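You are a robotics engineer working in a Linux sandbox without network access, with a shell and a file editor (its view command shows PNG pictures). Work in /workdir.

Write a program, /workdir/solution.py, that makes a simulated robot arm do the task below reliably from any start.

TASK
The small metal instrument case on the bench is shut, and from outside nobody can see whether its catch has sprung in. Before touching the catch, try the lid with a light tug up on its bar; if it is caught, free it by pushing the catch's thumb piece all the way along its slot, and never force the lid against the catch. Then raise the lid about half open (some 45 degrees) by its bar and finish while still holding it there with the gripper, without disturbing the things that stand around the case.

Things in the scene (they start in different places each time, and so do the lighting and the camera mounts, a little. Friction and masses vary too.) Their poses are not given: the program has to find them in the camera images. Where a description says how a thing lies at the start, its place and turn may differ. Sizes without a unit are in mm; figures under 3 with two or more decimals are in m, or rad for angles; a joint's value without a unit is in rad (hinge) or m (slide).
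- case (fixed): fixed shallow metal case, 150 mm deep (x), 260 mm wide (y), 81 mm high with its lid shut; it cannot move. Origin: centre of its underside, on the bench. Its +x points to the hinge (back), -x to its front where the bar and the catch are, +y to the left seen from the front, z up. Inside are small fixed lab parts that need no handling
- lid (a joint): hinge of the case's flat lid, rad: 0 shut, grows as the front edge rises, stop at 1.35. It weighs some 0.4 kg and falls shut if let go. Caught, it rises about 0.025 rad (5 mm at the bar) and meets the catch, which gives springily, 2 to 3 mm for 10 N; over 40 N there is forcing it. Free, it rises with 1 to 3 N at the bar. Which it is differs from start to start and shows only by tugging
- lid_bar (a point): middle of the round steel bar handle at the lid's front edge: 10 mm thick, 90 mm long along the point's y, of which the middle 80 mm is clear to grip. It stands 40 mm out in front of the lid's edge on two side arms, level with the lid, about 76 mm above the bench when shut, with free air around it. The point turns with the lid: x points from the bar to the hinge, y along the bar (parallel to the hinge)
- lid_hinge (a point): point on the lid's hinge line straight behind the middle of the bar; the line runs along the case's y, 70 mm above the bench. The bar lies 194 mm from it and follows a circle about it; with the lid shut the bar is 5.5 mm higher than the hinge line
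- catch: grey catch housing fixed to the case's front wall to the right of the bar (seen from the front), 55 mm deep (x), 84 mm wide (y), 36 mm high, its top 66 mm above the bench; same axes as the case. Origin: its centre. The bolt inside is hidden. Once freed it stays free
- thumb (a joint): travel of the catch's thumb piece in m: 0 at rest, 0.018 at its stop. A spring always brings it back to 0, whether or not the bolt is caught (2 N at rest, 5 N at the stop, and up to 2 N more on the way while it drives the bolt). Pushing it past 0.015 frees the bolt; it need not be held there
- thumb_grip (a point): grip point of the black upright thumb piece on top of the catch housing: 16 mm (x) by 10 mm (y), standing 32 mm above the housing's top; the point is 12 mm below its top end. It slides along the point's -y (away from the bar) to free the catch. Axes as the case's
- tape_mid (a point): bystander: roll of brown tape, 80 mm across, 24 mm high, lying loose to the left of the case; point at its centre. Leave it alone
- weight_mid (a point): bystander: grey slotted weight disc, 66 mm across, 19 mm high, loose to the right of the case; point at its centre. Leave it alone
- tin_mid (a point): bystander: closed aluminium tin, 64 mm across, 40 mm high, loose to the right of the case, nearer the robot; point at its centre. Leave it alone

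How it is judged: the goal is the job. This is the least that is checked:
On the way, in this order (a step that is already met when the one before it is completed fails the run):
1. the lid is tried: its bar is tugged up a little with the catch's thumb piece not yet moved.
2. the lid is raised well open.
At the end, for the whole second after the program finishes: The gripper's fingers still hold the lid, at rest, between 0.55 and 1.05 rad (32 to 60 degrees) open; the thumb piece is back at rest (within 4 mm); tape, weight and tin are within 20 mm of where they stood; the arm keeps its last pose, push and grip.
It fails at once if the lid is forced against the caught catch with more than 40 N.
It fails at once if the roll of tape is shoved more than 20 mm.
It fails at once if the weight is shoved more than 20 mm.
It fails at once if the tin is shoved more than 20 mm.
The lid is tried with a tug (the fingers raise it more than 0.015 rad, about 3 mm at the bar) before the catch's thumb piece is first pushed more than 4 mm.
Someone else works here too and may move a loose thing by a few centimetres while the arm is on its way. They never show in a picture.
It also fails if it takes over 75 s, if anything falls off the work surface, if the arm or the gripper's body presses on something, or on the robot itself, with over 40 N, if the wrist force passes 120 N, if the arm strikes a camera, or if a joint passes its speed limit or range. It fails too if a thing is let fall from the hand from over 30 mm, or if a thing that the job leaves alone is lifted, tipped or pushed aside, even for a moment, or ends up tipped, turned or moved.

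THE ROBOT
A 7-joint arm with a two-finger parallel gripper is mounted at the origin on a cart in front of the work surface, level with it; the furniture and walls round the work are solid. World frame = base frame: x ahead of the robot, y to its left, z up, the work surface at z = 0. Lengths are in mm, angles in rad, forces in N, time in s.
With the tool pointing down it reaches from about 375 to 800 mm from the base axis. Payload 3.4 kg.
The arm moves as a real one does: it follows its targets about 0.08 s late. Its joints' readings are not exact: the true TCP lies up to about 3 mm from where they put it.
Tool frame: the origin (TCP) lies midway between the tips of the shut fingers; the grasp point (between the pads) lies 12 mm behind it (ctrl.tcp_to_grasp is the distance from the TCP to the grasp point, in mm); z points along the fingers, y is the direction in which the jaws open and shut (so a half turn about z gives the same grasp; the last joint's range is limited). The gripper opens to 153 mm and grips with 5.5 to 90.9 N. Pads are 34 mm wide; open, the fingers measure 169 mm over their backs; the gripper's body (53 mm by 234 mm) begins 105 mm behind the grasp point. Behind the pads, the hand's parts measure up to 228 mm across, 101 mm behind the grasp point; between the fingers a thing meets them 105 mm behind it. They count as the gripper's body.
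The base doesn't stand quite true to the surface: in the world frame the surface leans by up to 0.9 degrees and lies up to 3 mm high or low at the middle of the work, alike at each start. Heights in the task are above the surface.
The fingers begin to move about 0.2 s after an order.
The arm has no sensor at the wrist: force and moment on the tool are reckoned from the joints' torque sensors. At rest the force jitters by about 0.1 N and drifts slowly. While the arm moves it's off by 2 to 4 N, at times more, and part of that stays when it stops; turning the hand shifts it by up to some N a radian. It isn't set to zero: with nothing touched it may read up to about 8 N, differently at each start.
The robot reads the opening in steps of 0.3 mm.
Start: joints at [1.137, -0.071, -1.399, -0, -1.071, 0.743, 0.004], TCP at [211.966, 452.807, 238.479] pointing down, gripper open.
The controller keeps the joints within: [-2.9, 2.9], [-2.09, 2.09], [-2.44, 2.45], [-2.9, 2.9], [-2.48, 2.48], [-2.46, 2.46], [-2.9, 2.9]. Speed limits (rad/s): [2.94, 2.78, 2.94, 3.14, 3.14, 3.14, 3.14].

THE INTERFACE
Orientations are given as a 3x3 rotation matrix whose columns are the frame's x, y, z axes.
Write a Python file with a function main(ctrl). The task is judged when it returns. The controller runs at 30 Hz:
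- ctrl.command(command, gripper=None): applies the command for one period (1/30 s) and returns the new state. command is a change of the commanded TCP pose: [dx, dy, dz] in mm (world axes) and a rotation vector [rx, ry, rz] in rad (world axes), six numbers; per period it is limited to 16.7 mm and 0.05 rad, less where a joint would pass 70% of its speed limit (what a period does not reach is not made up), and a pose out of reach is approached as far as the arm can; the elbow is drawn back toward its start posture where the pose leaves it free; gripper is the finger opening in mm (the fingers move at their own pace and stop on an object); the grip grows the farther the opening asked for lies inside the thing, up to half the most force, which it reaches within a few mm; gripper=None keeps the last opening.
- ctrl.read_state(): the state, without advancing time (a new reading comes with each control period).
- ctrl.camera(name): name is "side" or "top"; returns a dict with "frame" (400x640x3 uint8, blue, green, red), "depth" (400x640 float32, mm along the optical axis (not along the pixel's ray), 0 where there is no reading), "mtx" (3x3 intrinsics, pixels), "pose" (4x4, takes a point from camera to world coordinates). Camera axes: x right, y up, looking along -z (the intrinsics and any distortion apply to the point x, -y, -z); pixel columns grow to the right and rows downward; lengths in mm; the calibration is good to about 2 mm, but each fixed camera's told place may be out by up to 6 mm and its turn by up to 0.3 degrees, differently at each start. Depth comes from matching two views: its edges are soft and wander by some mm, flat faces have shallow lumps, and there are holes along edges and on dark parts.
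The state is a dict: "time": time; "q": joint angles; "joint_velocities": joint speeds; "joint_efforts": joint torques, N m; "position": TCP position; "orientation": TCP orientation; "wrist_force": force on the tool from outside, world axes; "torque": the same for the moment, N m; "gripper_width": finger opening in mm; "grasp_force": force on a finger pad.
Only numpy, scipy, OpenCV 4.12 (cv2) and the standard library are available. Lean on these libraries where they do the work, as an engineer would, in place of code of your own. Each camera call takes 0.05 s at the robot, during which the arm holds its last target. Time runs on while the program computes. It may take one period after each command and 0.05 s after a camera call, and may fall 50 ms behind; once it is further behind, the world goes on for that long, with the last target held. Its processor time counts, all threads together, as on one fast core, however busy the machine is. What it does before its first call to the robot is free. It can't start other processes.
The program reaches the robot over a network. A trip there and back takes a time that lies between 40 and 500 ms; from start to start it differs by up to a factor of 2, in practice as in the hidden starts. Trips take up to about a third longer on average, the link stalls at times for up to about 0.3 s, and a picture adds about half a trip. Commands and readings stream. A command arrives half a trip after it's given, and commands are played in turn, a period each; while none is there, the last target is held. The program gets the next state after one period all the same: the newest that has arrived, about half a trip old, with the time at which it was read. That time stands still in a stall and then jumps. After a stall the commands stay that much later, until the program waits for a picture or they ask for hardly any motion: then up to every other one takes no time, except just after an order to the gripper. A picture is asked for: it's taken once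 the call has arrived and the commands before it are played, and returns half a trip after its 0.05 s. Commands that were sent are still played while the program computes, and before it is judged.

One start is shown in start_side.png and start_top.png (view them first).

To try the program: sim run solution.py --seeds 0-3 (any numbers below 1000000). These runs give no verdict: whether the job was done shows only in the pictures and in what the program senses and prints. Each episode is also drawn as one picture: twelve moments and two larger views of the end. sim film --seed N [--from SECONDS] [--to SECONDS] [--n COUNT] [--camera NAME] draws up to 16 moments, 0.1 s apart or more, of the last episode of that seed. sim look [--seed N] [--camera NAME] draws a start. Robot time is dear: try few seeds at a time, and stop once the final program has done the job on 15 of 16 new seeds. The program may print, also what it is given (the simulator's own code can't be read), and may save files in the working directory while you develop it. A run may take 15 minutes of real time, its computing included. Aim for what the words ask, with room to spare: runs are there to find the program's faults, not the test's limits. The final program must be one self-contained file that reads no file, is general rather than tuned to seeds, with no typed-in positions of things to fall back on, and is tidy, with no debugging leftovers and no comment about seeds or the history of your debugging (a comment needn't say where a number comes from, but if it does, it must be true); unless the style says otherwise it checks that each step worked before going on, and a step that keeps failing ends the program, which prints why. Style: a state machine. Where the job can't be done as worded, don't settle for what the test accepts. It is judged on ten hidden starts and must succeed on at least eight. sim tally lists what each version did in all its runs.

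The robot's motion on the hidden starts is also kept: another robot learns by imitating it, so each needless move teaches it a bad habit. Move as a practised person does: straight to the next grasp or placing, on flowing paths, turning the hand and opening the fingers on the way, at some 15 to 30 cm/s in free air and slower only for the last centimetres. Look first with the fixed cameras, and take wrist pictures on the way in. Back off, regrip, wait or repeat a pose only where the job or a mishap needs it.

View /workdir/start_side.png

View /workdir/start_top.png

```bash
cd /workdir; ls -la; sim --help; nproc; python3 -c "import matplotlib; print(1)"
```

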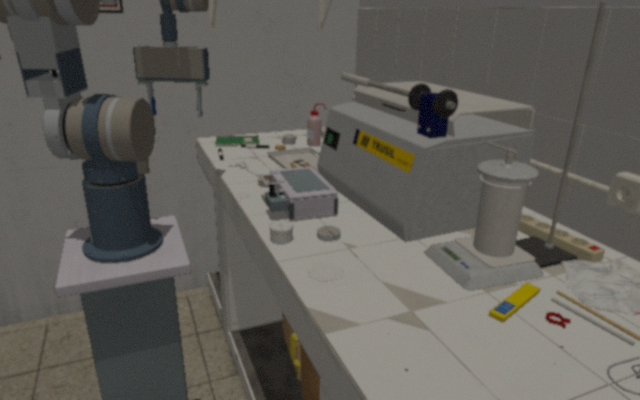

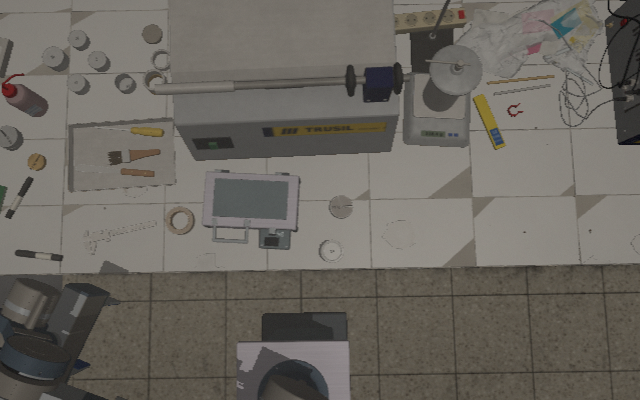

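```text
total 716
drwxr-xr-x  3 agent agent   4096 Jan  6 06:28 .
drwxr-xr-x 23 root  root    4096 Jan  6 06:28 ..
drwxr-xr-x  2 agent agent   4096 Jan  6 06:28 pics
-rw-r--r--  1 agent agent 372311 Jan  1  1970 start_side.png
-rw-r--r--  1 agent agent 345301 Jan  1  1970 start_top.png
usage: sim [-h] {run,look,film,tally} ...

positional arguments:
  {run,look,film,tally}

options:
  -h, --help            show this help message and exit
4
Traceback (most recent call last):
  File "<string>", line 1, in <module>
    import matplotlib; print(1)
    ^^^^^^^^^^^^^^^^^
ModuleNotFoundError: No module named 'matplotlib'
```

```bash
cd /workdir; sim run --help; sim look --help; sim film --help; mkdir -p data; cat > grab.py <<'E'
import numpy as np, pickle, time, os
def main(ctrl):
    s=ctrl.read_state(); print(s, ctrl.tcp_to_grasp, [a for a in dir(ctrl) if not a.startswith('_')])
    d={'s':s}
    for k in range(2):
      for n in ('top','side'):
        d[n+str(k)]=ctrl.camera(n); print(ctrl.read_state()['time'])
    i=len(os.listdir('/workdir/data'))
    pickle.dump(d,open('/workdir/data/g%d_%d.pkl'%(i,int(abs(d['top0']['pose'][0,3])*1000)),'wb'))
E
sim run grab.py --seeds 0-3; ls data pics
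```

```text
usage: sim run [-h] [--seeds SEEDS] [--film] program

positional arguments:
  program

options:
  -h, --help     show this help message and exit
  --seeds SEEDS
  --film
usage: sim look [-h] [--seed SEED] [--camera CAMERA]

options:
  -h, --help       show this help message and exit
  --seed SEED
  --camera CAMERA
usage: sim film [-h] [--seed SEED] [--from START] [--to STOP] [--n N]
                [--camera CAMERA]

options:
  -h, --help       show this help message and exit
  --seed SEED
  --from START
  --to STOP
  --n N
  --camera CAMERA
seed 0: ran (1.96 s)
  peaks (forces smoothed over 0.04 s; joint_speed as a share of its limit): {'wrist_N': 0.06, 'joint_speed': 0.0}
  printed:
    {'time': 0.0, 'q': array([ 1.13669685e+00, -7.04813821e-02, -1.39860814e+00,  8.37722822e-05,
           -1.07123987e+00,  7.42769326e-01,  3.70870663e-03]), 'joint_velocities': array([-0.00204187, -0.00079668, -0.00131401, -0.00013284,  0.00090117,
            0.00307018,  0.00014057]), 'joint_efforts': array([  0.16720864, -38.96900005,  44.15078604,  -1.28715599,
             2.30706613,   1.00017709,   0.15418483]), 'position': array([211.89673099, 452.75033668, 238.30111005]), 'orientation': array([[-4.23937064e-01, -9.05691600e-01, -3.02276412e-04],
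           [-9.05691487e-01,  4.23937164e-01, -4.58716516e-04],
           [ 5.43601900e-04,  7.93022402e-05, -9.99999849e-01]]), 'wrist_force': array([ 1.98484244,  2.17183217, -3.5330083 ]), 'torque': array([ 0.48414828, -0.21228639,  0.14055879]), 'grasp_force': 0.0, 'gripper_width': 153.027} 11.5 ['Unreachable', 'camera', 'command', 'read_state', 'tcp_to_grasp']
    0.1167
    0.2667
    0.45
    0.625
seed 1: ran (1.9 s)
  peaks (forces smoothed over 0.04 s; joint_speed as a share of its limit): {'wrist_N': 0.06, 'joint_speed': 0.0}
  printed:
    {'time': 0.0, 'q': array([ 1.13670254e+00, -7.04761614e-02, -1.39861609e+00,  7.81018665e-05,
           -1.07123826e+00,  7.42784394e-01,  3.69744675e-03]), 'joint_velocities': array([-1.76615557e-03, -9.64642055e-05,  2.28320757e-03,  1.49826931e-03,
            1.13784679e-03,  1.63900697e-03,  6.80745342e-04]), 'joint_efforts': array([  0.33038418, -37.28565718,  44.17538046,  -1.07971781,
             4.05944864,  -0.38817762,   0.18191505]), 'position': array([211.89318794, 452.74290588, 238.2945704 ]), 'orientation': array([[-4.23922936e-01, -9.05698211e-01, -3.08478183e-04],
           [-9.05698084e-01,  4.23923042e-01, -4.85187635e-04],
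           [ 5.70204582e-04,  7.37059325e-05, -9.99999835e-01]]), 'wrist_force': array([-0.13050768, -3.24193248, -0.94264117]), 'torque': array([-0.01953983, -0.05471812,  0.17287324]), 'grasp_force': 0.0, 'gripper_width': 153.027} 11.5 ['Unreachable', 'camera', 'command', 'read_state', 'tcp_to_grasp']
    0.1167
    0.2667
    0.4167
    0.5667
seed 2: ran (2.13 s)
  peaks (forces smoothed over 0.04 s; joint_speed as a share of its limit): {'wrist_N': 0.06, 'joint_speed': 0.0}
  printed:
    {'time': 0.0, 'q': array([ 1.13671021e+00, -7.04759664e-02, -1.39861242e+00,  8.32410518e-05,
           -1.07124446e+00,  7.42788965e-01,  3.70124324e-03]), 'joint_velocities': array([ 1.01892818e-03,  6.55810334e-04,  1.37741186e-03, -1.50739576e-03,
            9.05093199e-04,  6.76959730e-04,  9.79208233e-05]), 'joint_efforts': array([-1.68823161e-01, -3.89294142e+01,  4.50350455e+01, -1.23267696e+00,
            3.61817227e+00, -6.69081076e-03,  2.23295375e-02]), 'position': array([211.88605202, 452.74256995, 238.29575395]), 'orientation': array([[-4.23918306e-01, -9.05700375e-01, -3.16069536e-04],
           [-9.05700246e-01,  4.23918417e-01, -4.89714602e-04],
           [ 5.77522396e-04,  7.86652716e-05, -9.99999830e-01]]), 'wrist_force': array([-0.16309086, -0.27222845, -3.34368956]), 'torque': array([-0.11937232, -0.22343684,  0.02249029]), 'grasp_force': 0.0, 'gripper_width': 153.027} 11.5 ['Unreachable', 'camera', 'command', 'read_state', 'tcp_to_grasp']
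    0.15
    0.3583
    0.5667
    0.775
seed 3: ran (2.07 s)
  peaks (forces smoothed over 0.04 s; joint_speed as a share of its limit): {'wrist_N': 0.06, 'joint_speed': 0.0}
  printed:
    {'time': 0.0, 'q': array([ 1.13670469e+00, -7.04769914e-02, -1.39861811e+00,  8.25936650e-05,
           -1.07123060e+00,  7.42781393e-01,  3.70303956e-03]), 'joint_velocities': array([ 3.47456407e-05,  1.02792771e-03, -1.24590969e-04, -1.06840202e-03,
           -8.37345834e-06, -9.39375337e-04, -1.47957270e-04]), 'joint_efforts': array([ 3.18807731e-01, -3.66505573e+01,  4.21811397e+01, -1.14735983e+00,
            2.72409741e+00,  2.65140899e-01,  4.01257221e-02]), 'position': array([211.89196449, 452.74800865, 238.29459847]), 'orientation': array([[-4.23925084e-01, -9.05697205e-01, -3.08448469e-04],
           [-9.05697084e-01,  4.23925189e-01, -4.74760441e-04],
           [ 5.60748280e-04,  7.80980186e-05, -9.99999840e-01]]), 'wrist_force': array([1.38127537, 0.7714974 , 1.64674722]), 'torque': array([-0.00766426, -0.04904587,  0.02325878]), 'grasp_force': 0.0, 'gripper_width': 153.027} 11.5 ['Unreachable', 'camera', 'command', 'read_state', 'tcp_to_grasp']
    0.1417
    0.3333
    0.525
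    0.7167
4 run
data:
g0_345056.pkl
g1_346633.pkl
g2_345290.pkl
g3_331394.pkl

pics:
```

```bash
cd /workdir; cat > v.py <<'E'
import pickle,glob,numpy as np,cv2
np.set_printoptions(precision=3,suppress=True)
def cloud(c):
    K=c['mtx'];d=c['depth'];v,u=np.mgrid[:400,:640]
    P=np.stack([(u-K[0,2])/K[0,0]*d,-(v-K[1,2])/K[1,1]*d,-d],-1)
    return P@c['pose'][:3,:3].T+c['pose'][:3,3]
if __name__=='__main__':
  rows=[];rows2=[]
  for f in sorted(glob.glob('data/g*'))[:4]:
    d=pickle.load(open(f,'rb'))
    for n,R,(x0,y0,w,h,k) in (('top',rows,(150,150,220,130,4)),('side',rows2,(235,150,125,100,6))):
        c=d[n+'0'];print(c['mtx'],c['pose'],c.keys())
        P=cloud(c);z=P[...,2]
        zi=cv2.applyColorMap(np.clip((z+10)*2.2,0,255).astype('u1'),cv2.COLORMAP_TURBO);zi[c['depth']==0]=0
        R.append(np.hstack([cv2.resize(a[y0:y0+h,x0:x0+w],None,fx=k,fy=k,interpolation=i) for a,i in((c['frame'],cv2.INTER_CUBIC),(zi,cv2.INTER_NEAREST))]))
  cv2.imwrite('t.png',np.vstack(rows));cv2.imwrite('s.png',np.vstack(rows2))
E
python3 v.py
```

View /workdir/t.png

View /workdir/s.png

```text
[[538.3     0.    322.076]
 [  0.    538.3   201.537]
 [  0.      0.      1.   ]] [[  -0.019    0.994   -0.106  345.057]
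 [  -1.      -0.019    0.001 -101.923]
 [  -0.001    0.106    0.994 1550.639]
 [   0.       0.       0.       1.   ]] dict_keys(['frame', 'depth', 'mtx', 'pose'])
[[465.557   0.    315.293]
 [  0.    465.557 197.217]
 [  0.      0.      1.   ]] [[    0.922     0.172    -0.348    63.627]
 [   -0.388     0.378    -0.841 -1222.976]
 [   -0.014     0.91      0.415   607.845]
 [    0.        0.        0.        1.   ]] dict_keys(['frame', 'depth', 'mtx', 'pose'])
[[538.3     0.    322.076]
 [  0.    538.3   201.537]
 [  0.      0.      1.   ]] [[  -0.012    0.994   -0.113  346.634]
 [  -1.      -0.013   -0.006 -109.975]
 [  -0.008    0.112    0.994 1574.387]
 [   0.       0.       0.       1.   ]] dict_keys(['frame', 'depth', 'mtx', 'pose'])
[[465.557   0.    315.293]
 [  0.    465.557 197.217]
 [  0.      0.      1.   ]] [[    0.923     0.132    -0.361    45.64 ]
 [   -0.383     0.375    -0.844 -1230.45 ]
 [    0.024     0.918     0.397   599.637]
 [    0.        0.        0.        1.   ]] dict_keys(['frame', 'depth', 'mtx', 'pose'])
[[538.3     0.    322.076]
 [  0.    538.3   201.537]
 [  0.      0.      1.   ]] [[   0.003    0.992   -0.128  345.291]
 [  -1.       0.002   -0.003  -91.252]
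 [  -0.002    0.128    0.992 1555.168]
 [   0.       0.       0.       1.   ]] dict_keys(['frame', 'depth', 'mtx', 'pose'])
[[465.557   0.    315.293]
 [  0.    465.557 197.217]
 [  0.      0.      1.   ]] [[    0.916     0.175    -0.36     45.992]
 [   -0.4       0.342    -0.85  -1227.868]
 [   -0.026     0.923     0.384   584.661]
 [    0.        0.        0.        1.   ]] dict_keys(['frame', 'depth', 'mtx', 'pose'])
[[538.3     0.    322.076]
 [  0.    538.3   201.537]
 [  0.      0.      1.   ]] [[  -0.029    0.992   -0.125  331.395]
 [  -1.      -0.03    -0.007 -109.571]
 [  -0.011    0.124    0.992 1579.507]
 [   0.       0.       0.       1.   ]] dict_keys(['frame', 'depth', 'mtx', 'pose'])
[[465.557   0.    315.293]
 [  0.    465.557 197.217]
 [  0.      0.      1.   ]] [[    0.922     0.165    -0.35     68.695]
 [   -0.386     0.343    -0.856 -1228.008]
 [   -0.021     0.925     0.38    602.898]
 [    0.        0.        0.        1.   ]] dict_keys(['frame', 'depth', 'mtx', 'pose'])
```

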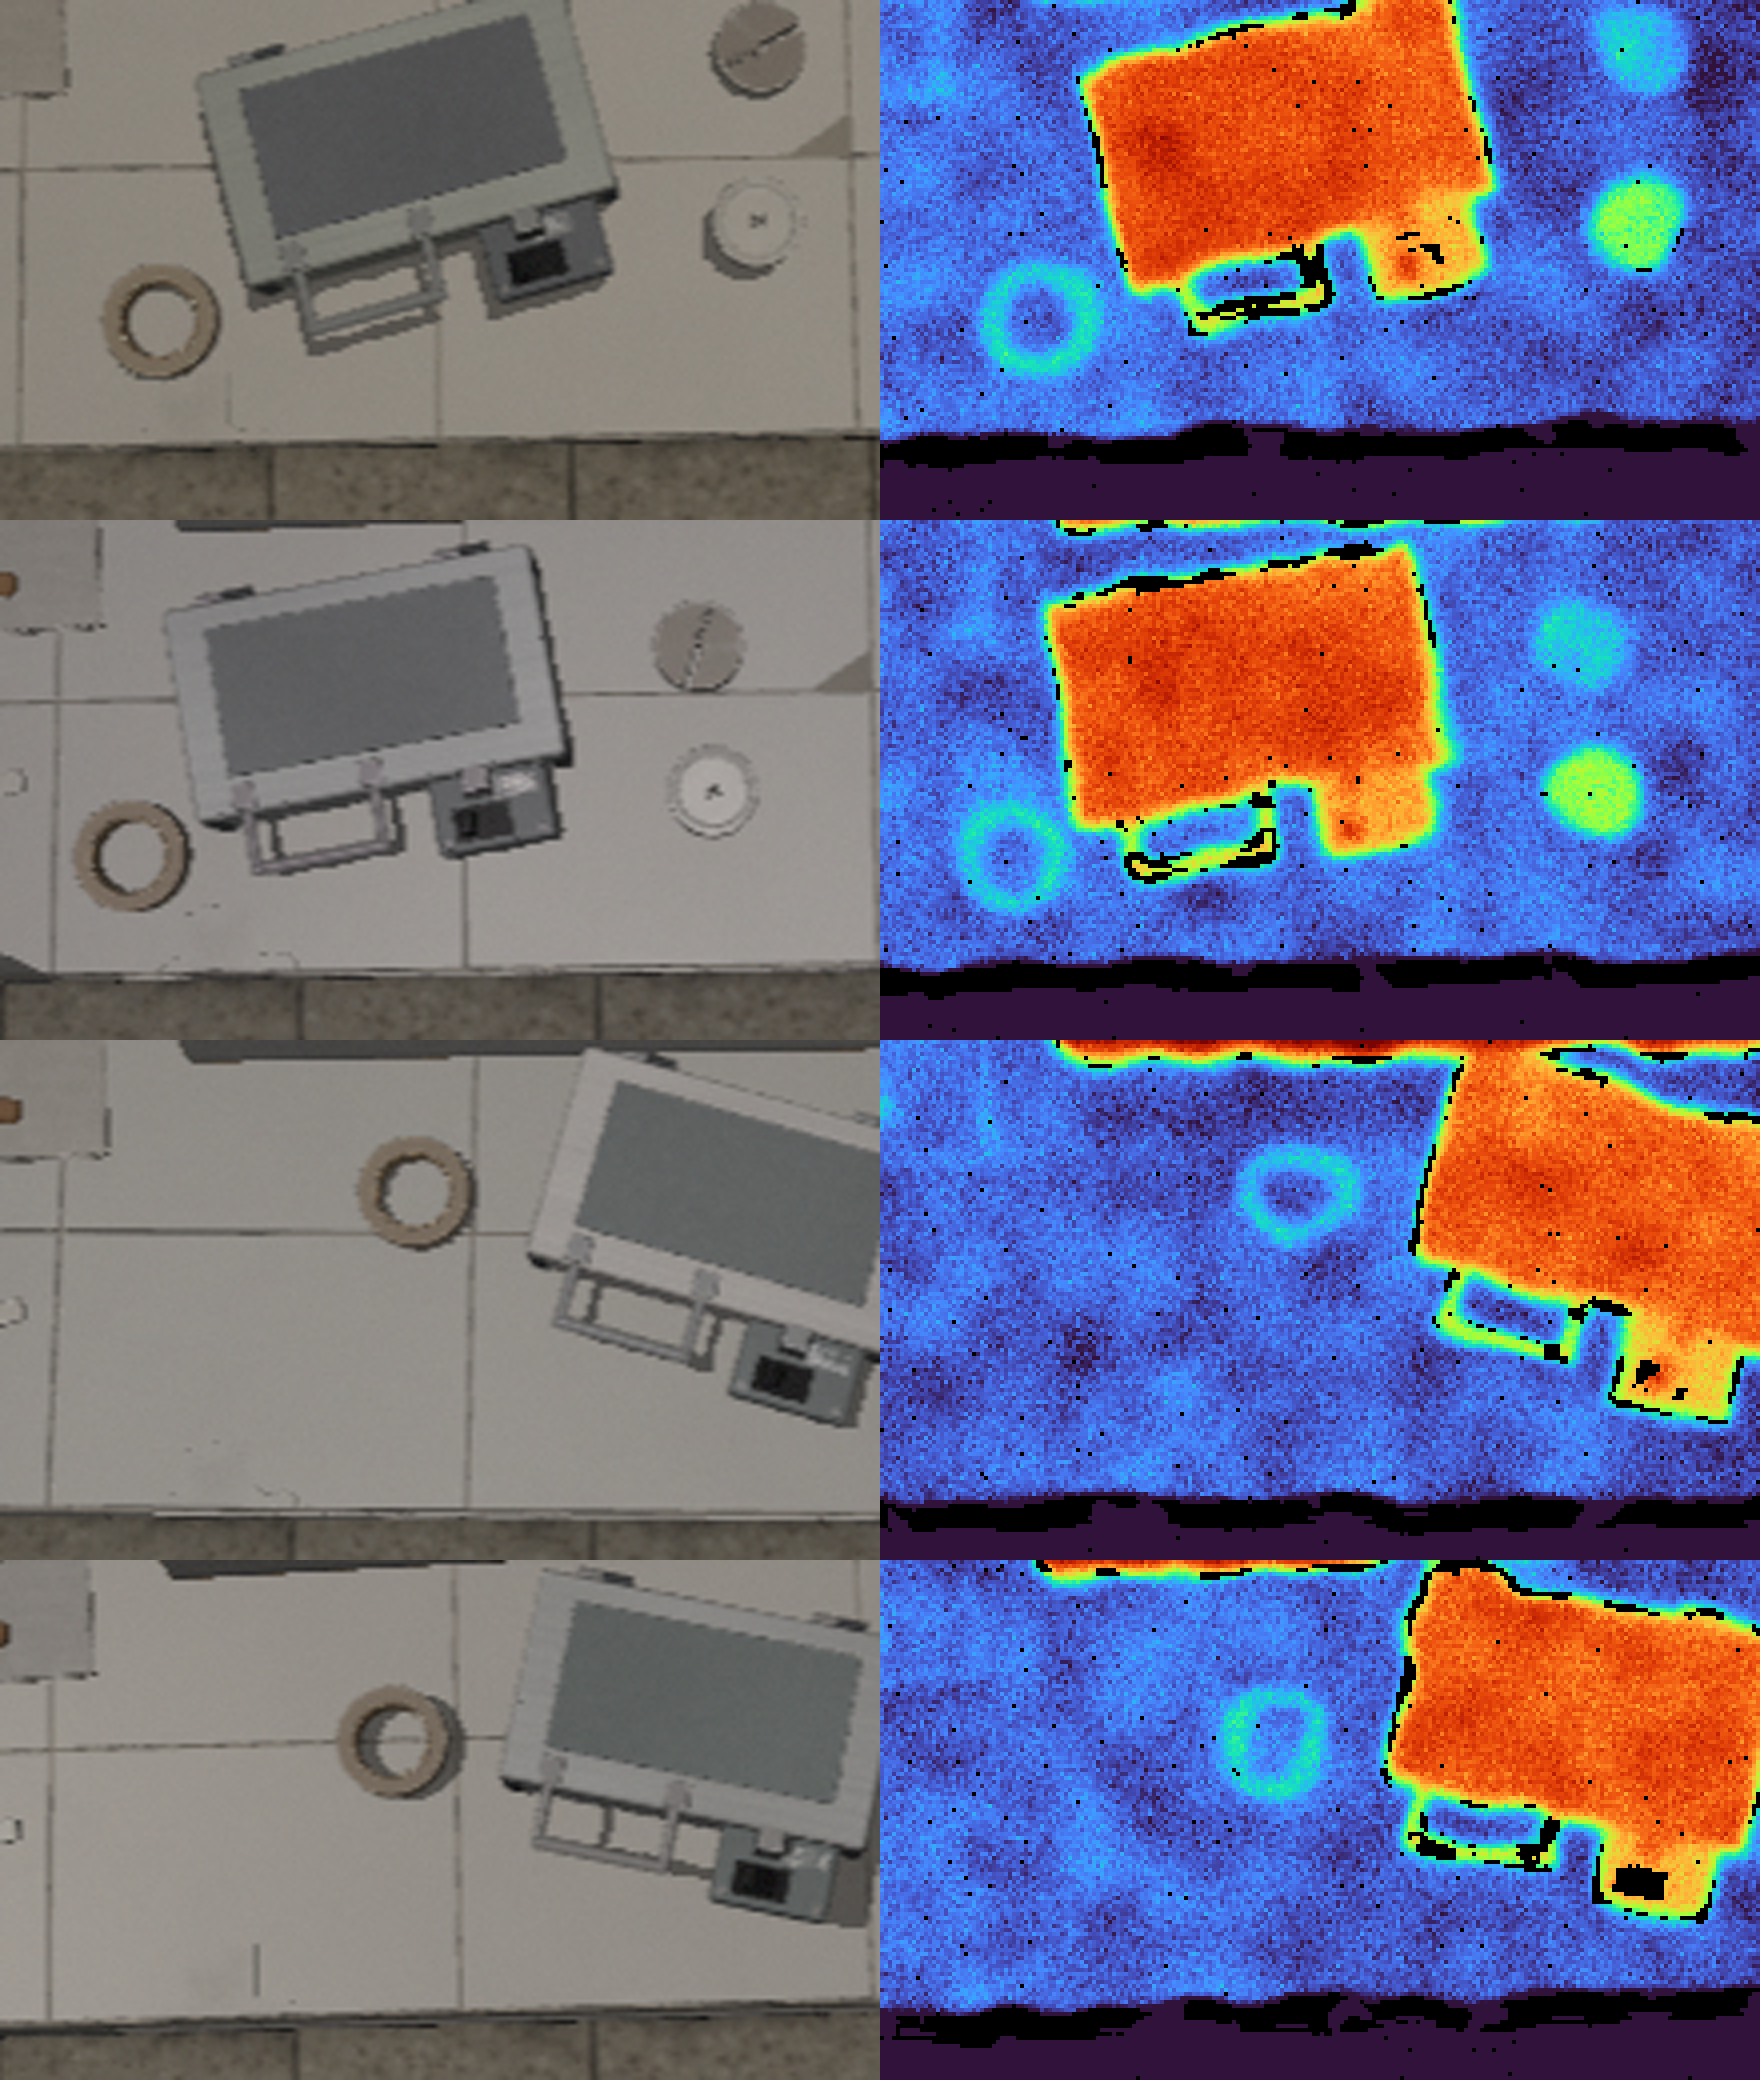

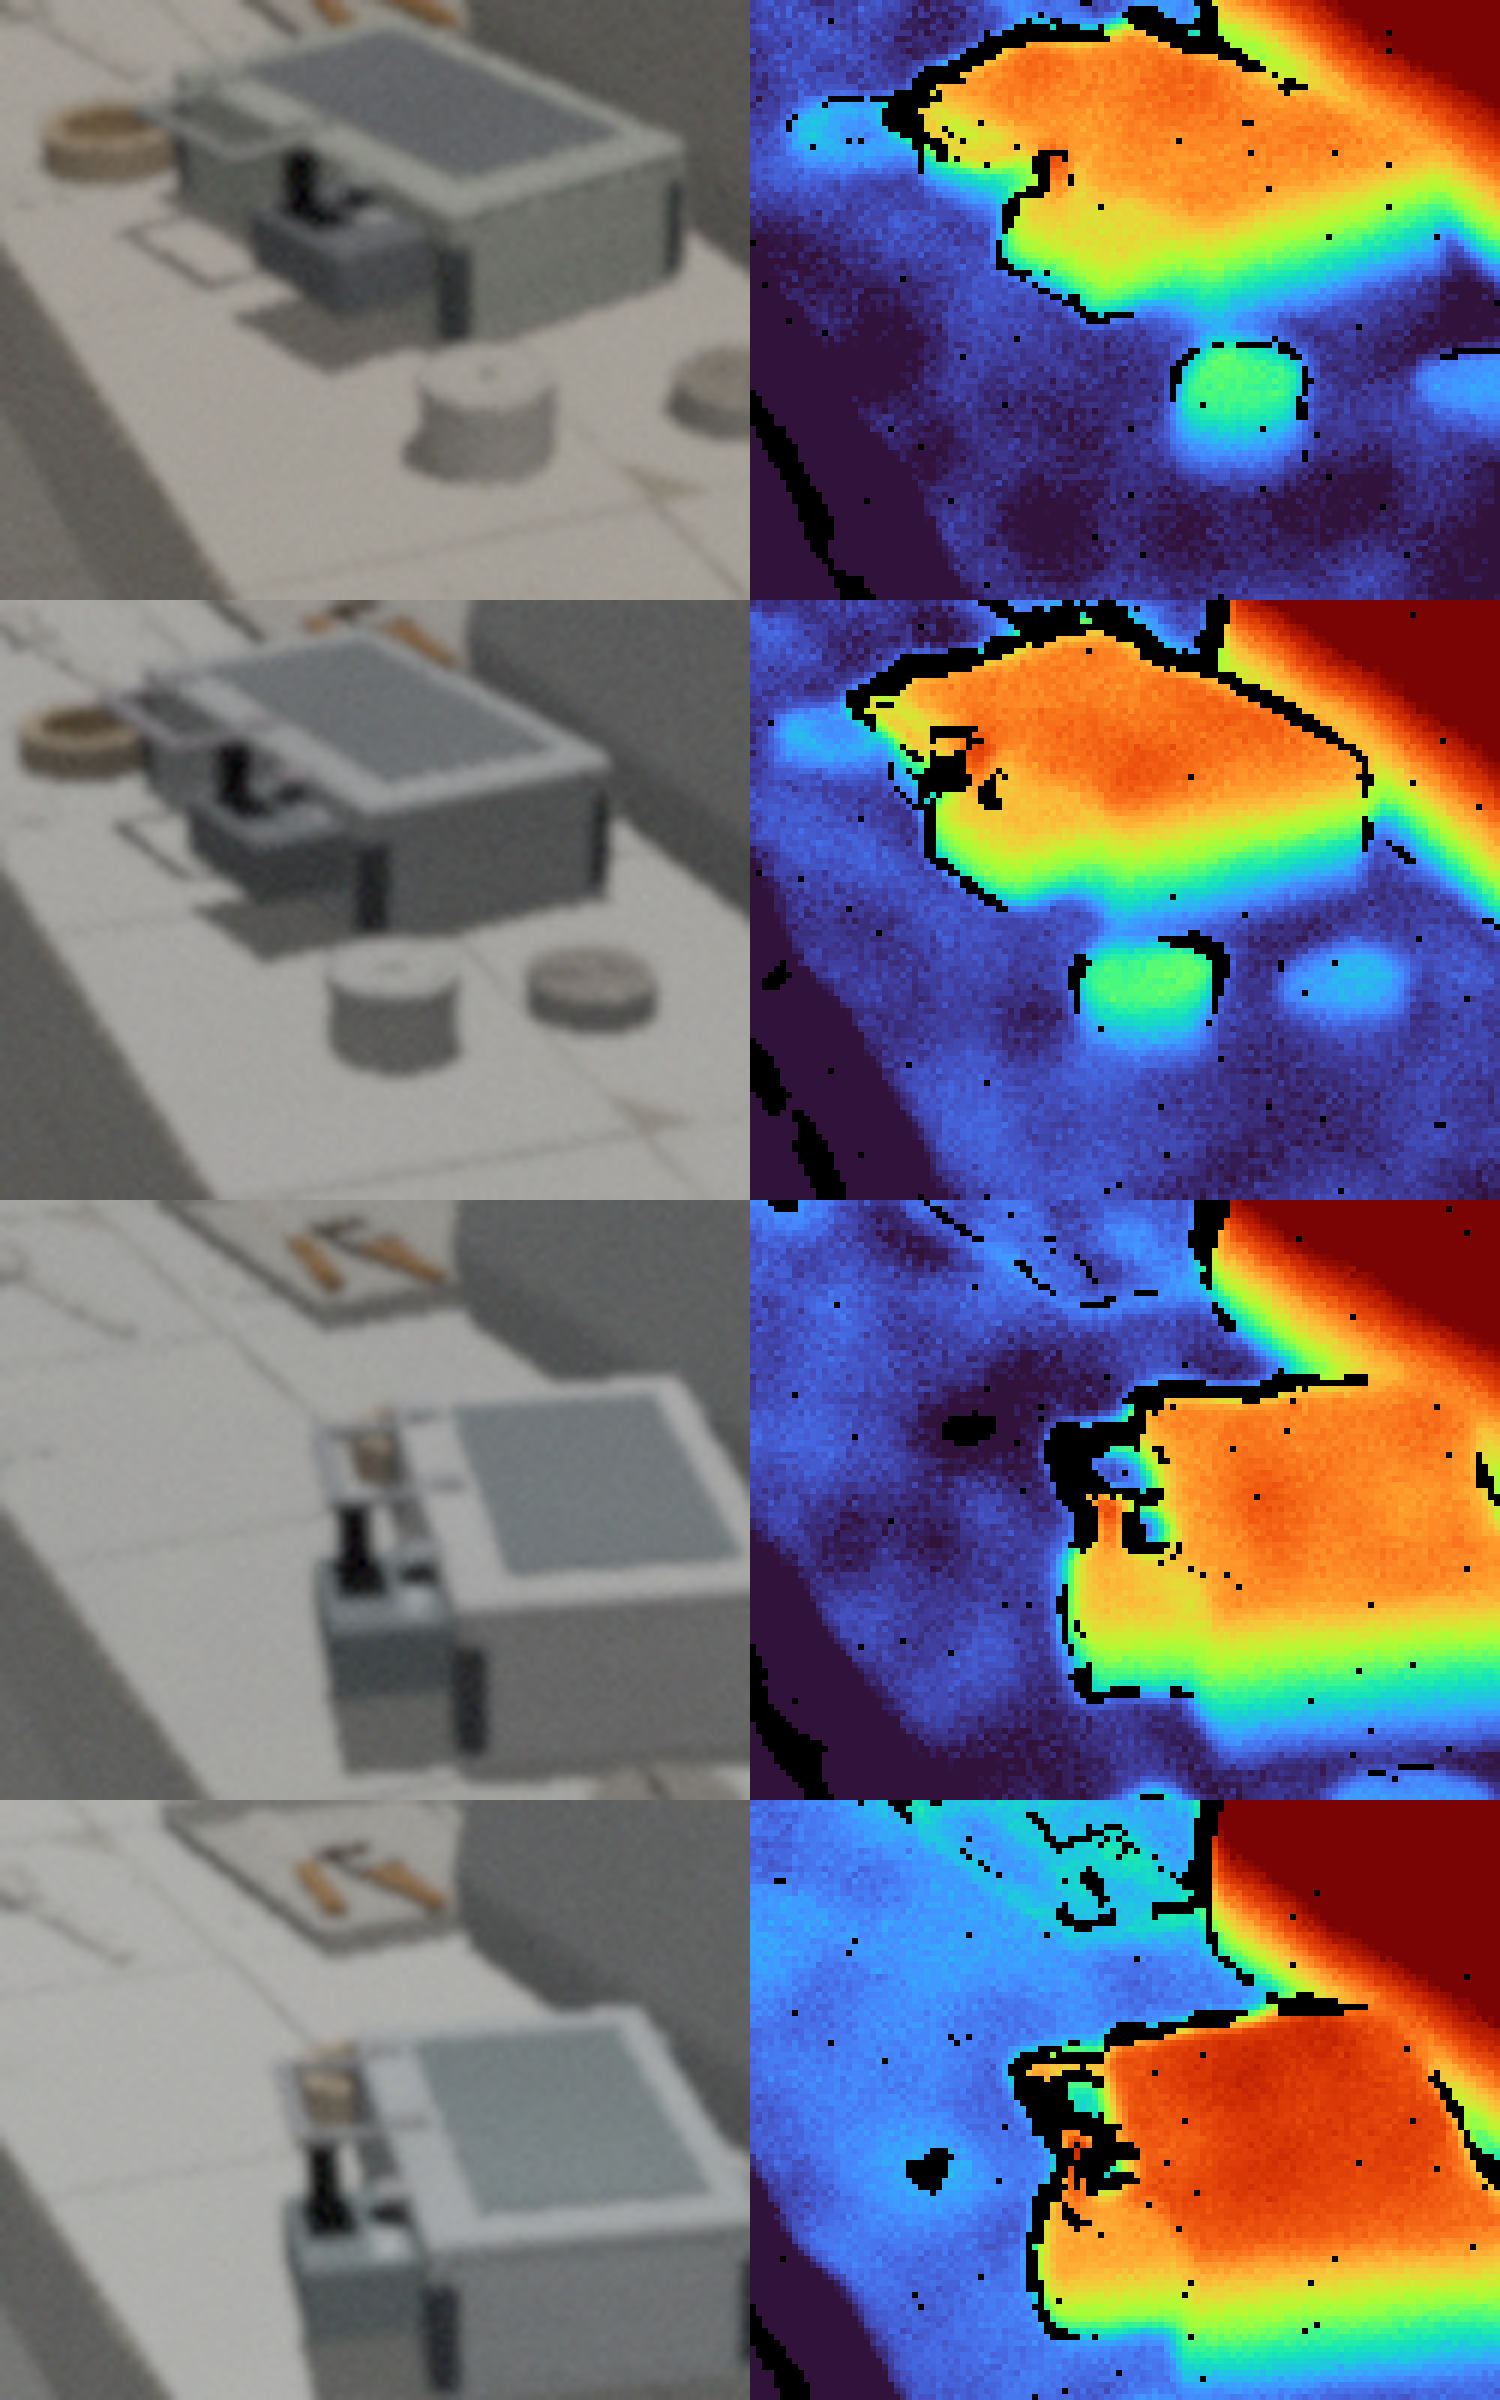

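```bash
cd /workdir; cat > p.py <<'E'
import pickle,glob,numpy as np,cv2,time
from scipy import ndimage, optimize
from v import cloud
def plane(P,ok):
    Q=P[ok&(abs(P[...,2])<25)&(P[...,0]>380)&(P[...,0]<850)&(abs(P[...,1])<600)][::5]
    A=np.c_[Q[:,0]-500,Q[:,1],np.ones(len(Q))];w=np.ones(len(Q),bool)
    for t in (12,8,6,5,5):
        c=np.linalg.lstsq(A[w],Q[w,2],rcond=None)[0];w=abs(A@c-Q[:,2])<t
    return c,np.std((A@c-Q[:,2])[w])
if __name__=='__main__':
  for f in sorted(glob.glob('data/g*')):
    d=pickle.load(open(f,'rb'))
    for n in('top0','top1','side0','side1'):
        c,s=plane(cloud(d[n]),d[n]['depth']>0);print(f,n,np.degrees(c[:2]),c[2],s)
  d=pickle.load(open(sorted(glob.glob('data/g*'))[0],'rb'))
  im=np.zeros((700,1300,3),'u1');im2=np.zeros((700,1300,3),'u1')
  for n,col in(('top0',(0,255,0)),('side0',(0,128,255))):
    P=cloud(d[n])[d[n]['depth']>0]
    Q=P[(abs(P[:,1])<350)]
    u=(Q[:,0]+200).astype(int);v=(650-Q[:,2]).astype(int);k=(u>=0)&(u<1300)&(v>=0)&(v<700);im[v[k],u[k]]=col
  for x in range(0,1100,100): cv2.line(im,(x+200,0),(x+200,699),(70,70,70));cv2.putText(im,str(x),(x+200,15),0,.5,(255,255,255))
  for z in range(0,700,100): cv2.line(im,(0,650-z),(1299,650-z),(70,70,70))
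  cv2.imwrite('t.png',im)
  cv2.imwrite('s.png',np.hstack([cv2.resize(d['side0']['frame'][0:200,0:260],None,fx=4,fy=4,interpolation=2),cv2.resize(d['top0']['frame'][200:400,0:180],None,fx=4,fy=4,interpolation=2)]))
E
python3 p.py
```

View /workdir/t.png

View /workdir/s.png

```text
data/g0_345056.pkl top0 [0.218 0.584] 3.096423362118061 2.668930030823704
data/g0_345056.pkl top1 [-0.021  0.565] 3.4748136676844728 2.673251368335083
data/g0_345056.pkl side0 [-0.162  0.352] -4.7748685019914845 2.31121506777097
data/g0_345056.pkl side1 [-0.163  0.321] -4.8241573620529055 2.359431803407341
data/g1_346633.pkl top0 [0.132 0.159] 4.87731841900845 2.68807324064072
data/g1_346633.pkl top1 [0.063 0.187] 5.137006787715187 2.6835418116904544
data/g1_346633.pkl side0 [-0.065  0.06 ] -2.517373001066887 2.179787869533481
data/g1_346633.pkl side1 [-0.079  0.148] -1.9389266684620632 2.196273717869135
data/g2_345290.pkl top0 [0.218 0.352] 2.0115673172962967 2.6701507748939433
data/g2_345290.pkl top1 [0.143 0.284] 2.010319279023248 2.6901011048935963
data/g2_345290.pkl side0 [-0.303  0.552] -4.263436995325715 2.3239917057684347
data/g2_345290.pkl side1 [-0.31   0.565] -4.3471816077273235 2.304160986212445
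data/g3_331394.pkl top0 [0.588 0.424] 2.237002298489851 2.7109780150933545
data/g3_331394.pkl top1 [0.426 0.51 ] 2.2223626757613113 2.7104360498865567
data/g3_331394.pkl side0 [0.157 0.701] 6.790349425336501 2.278307273698276
data/g3_331394.pkl side1 [0.166 0.674] 6.605393342776885 2.2808681765737138
```

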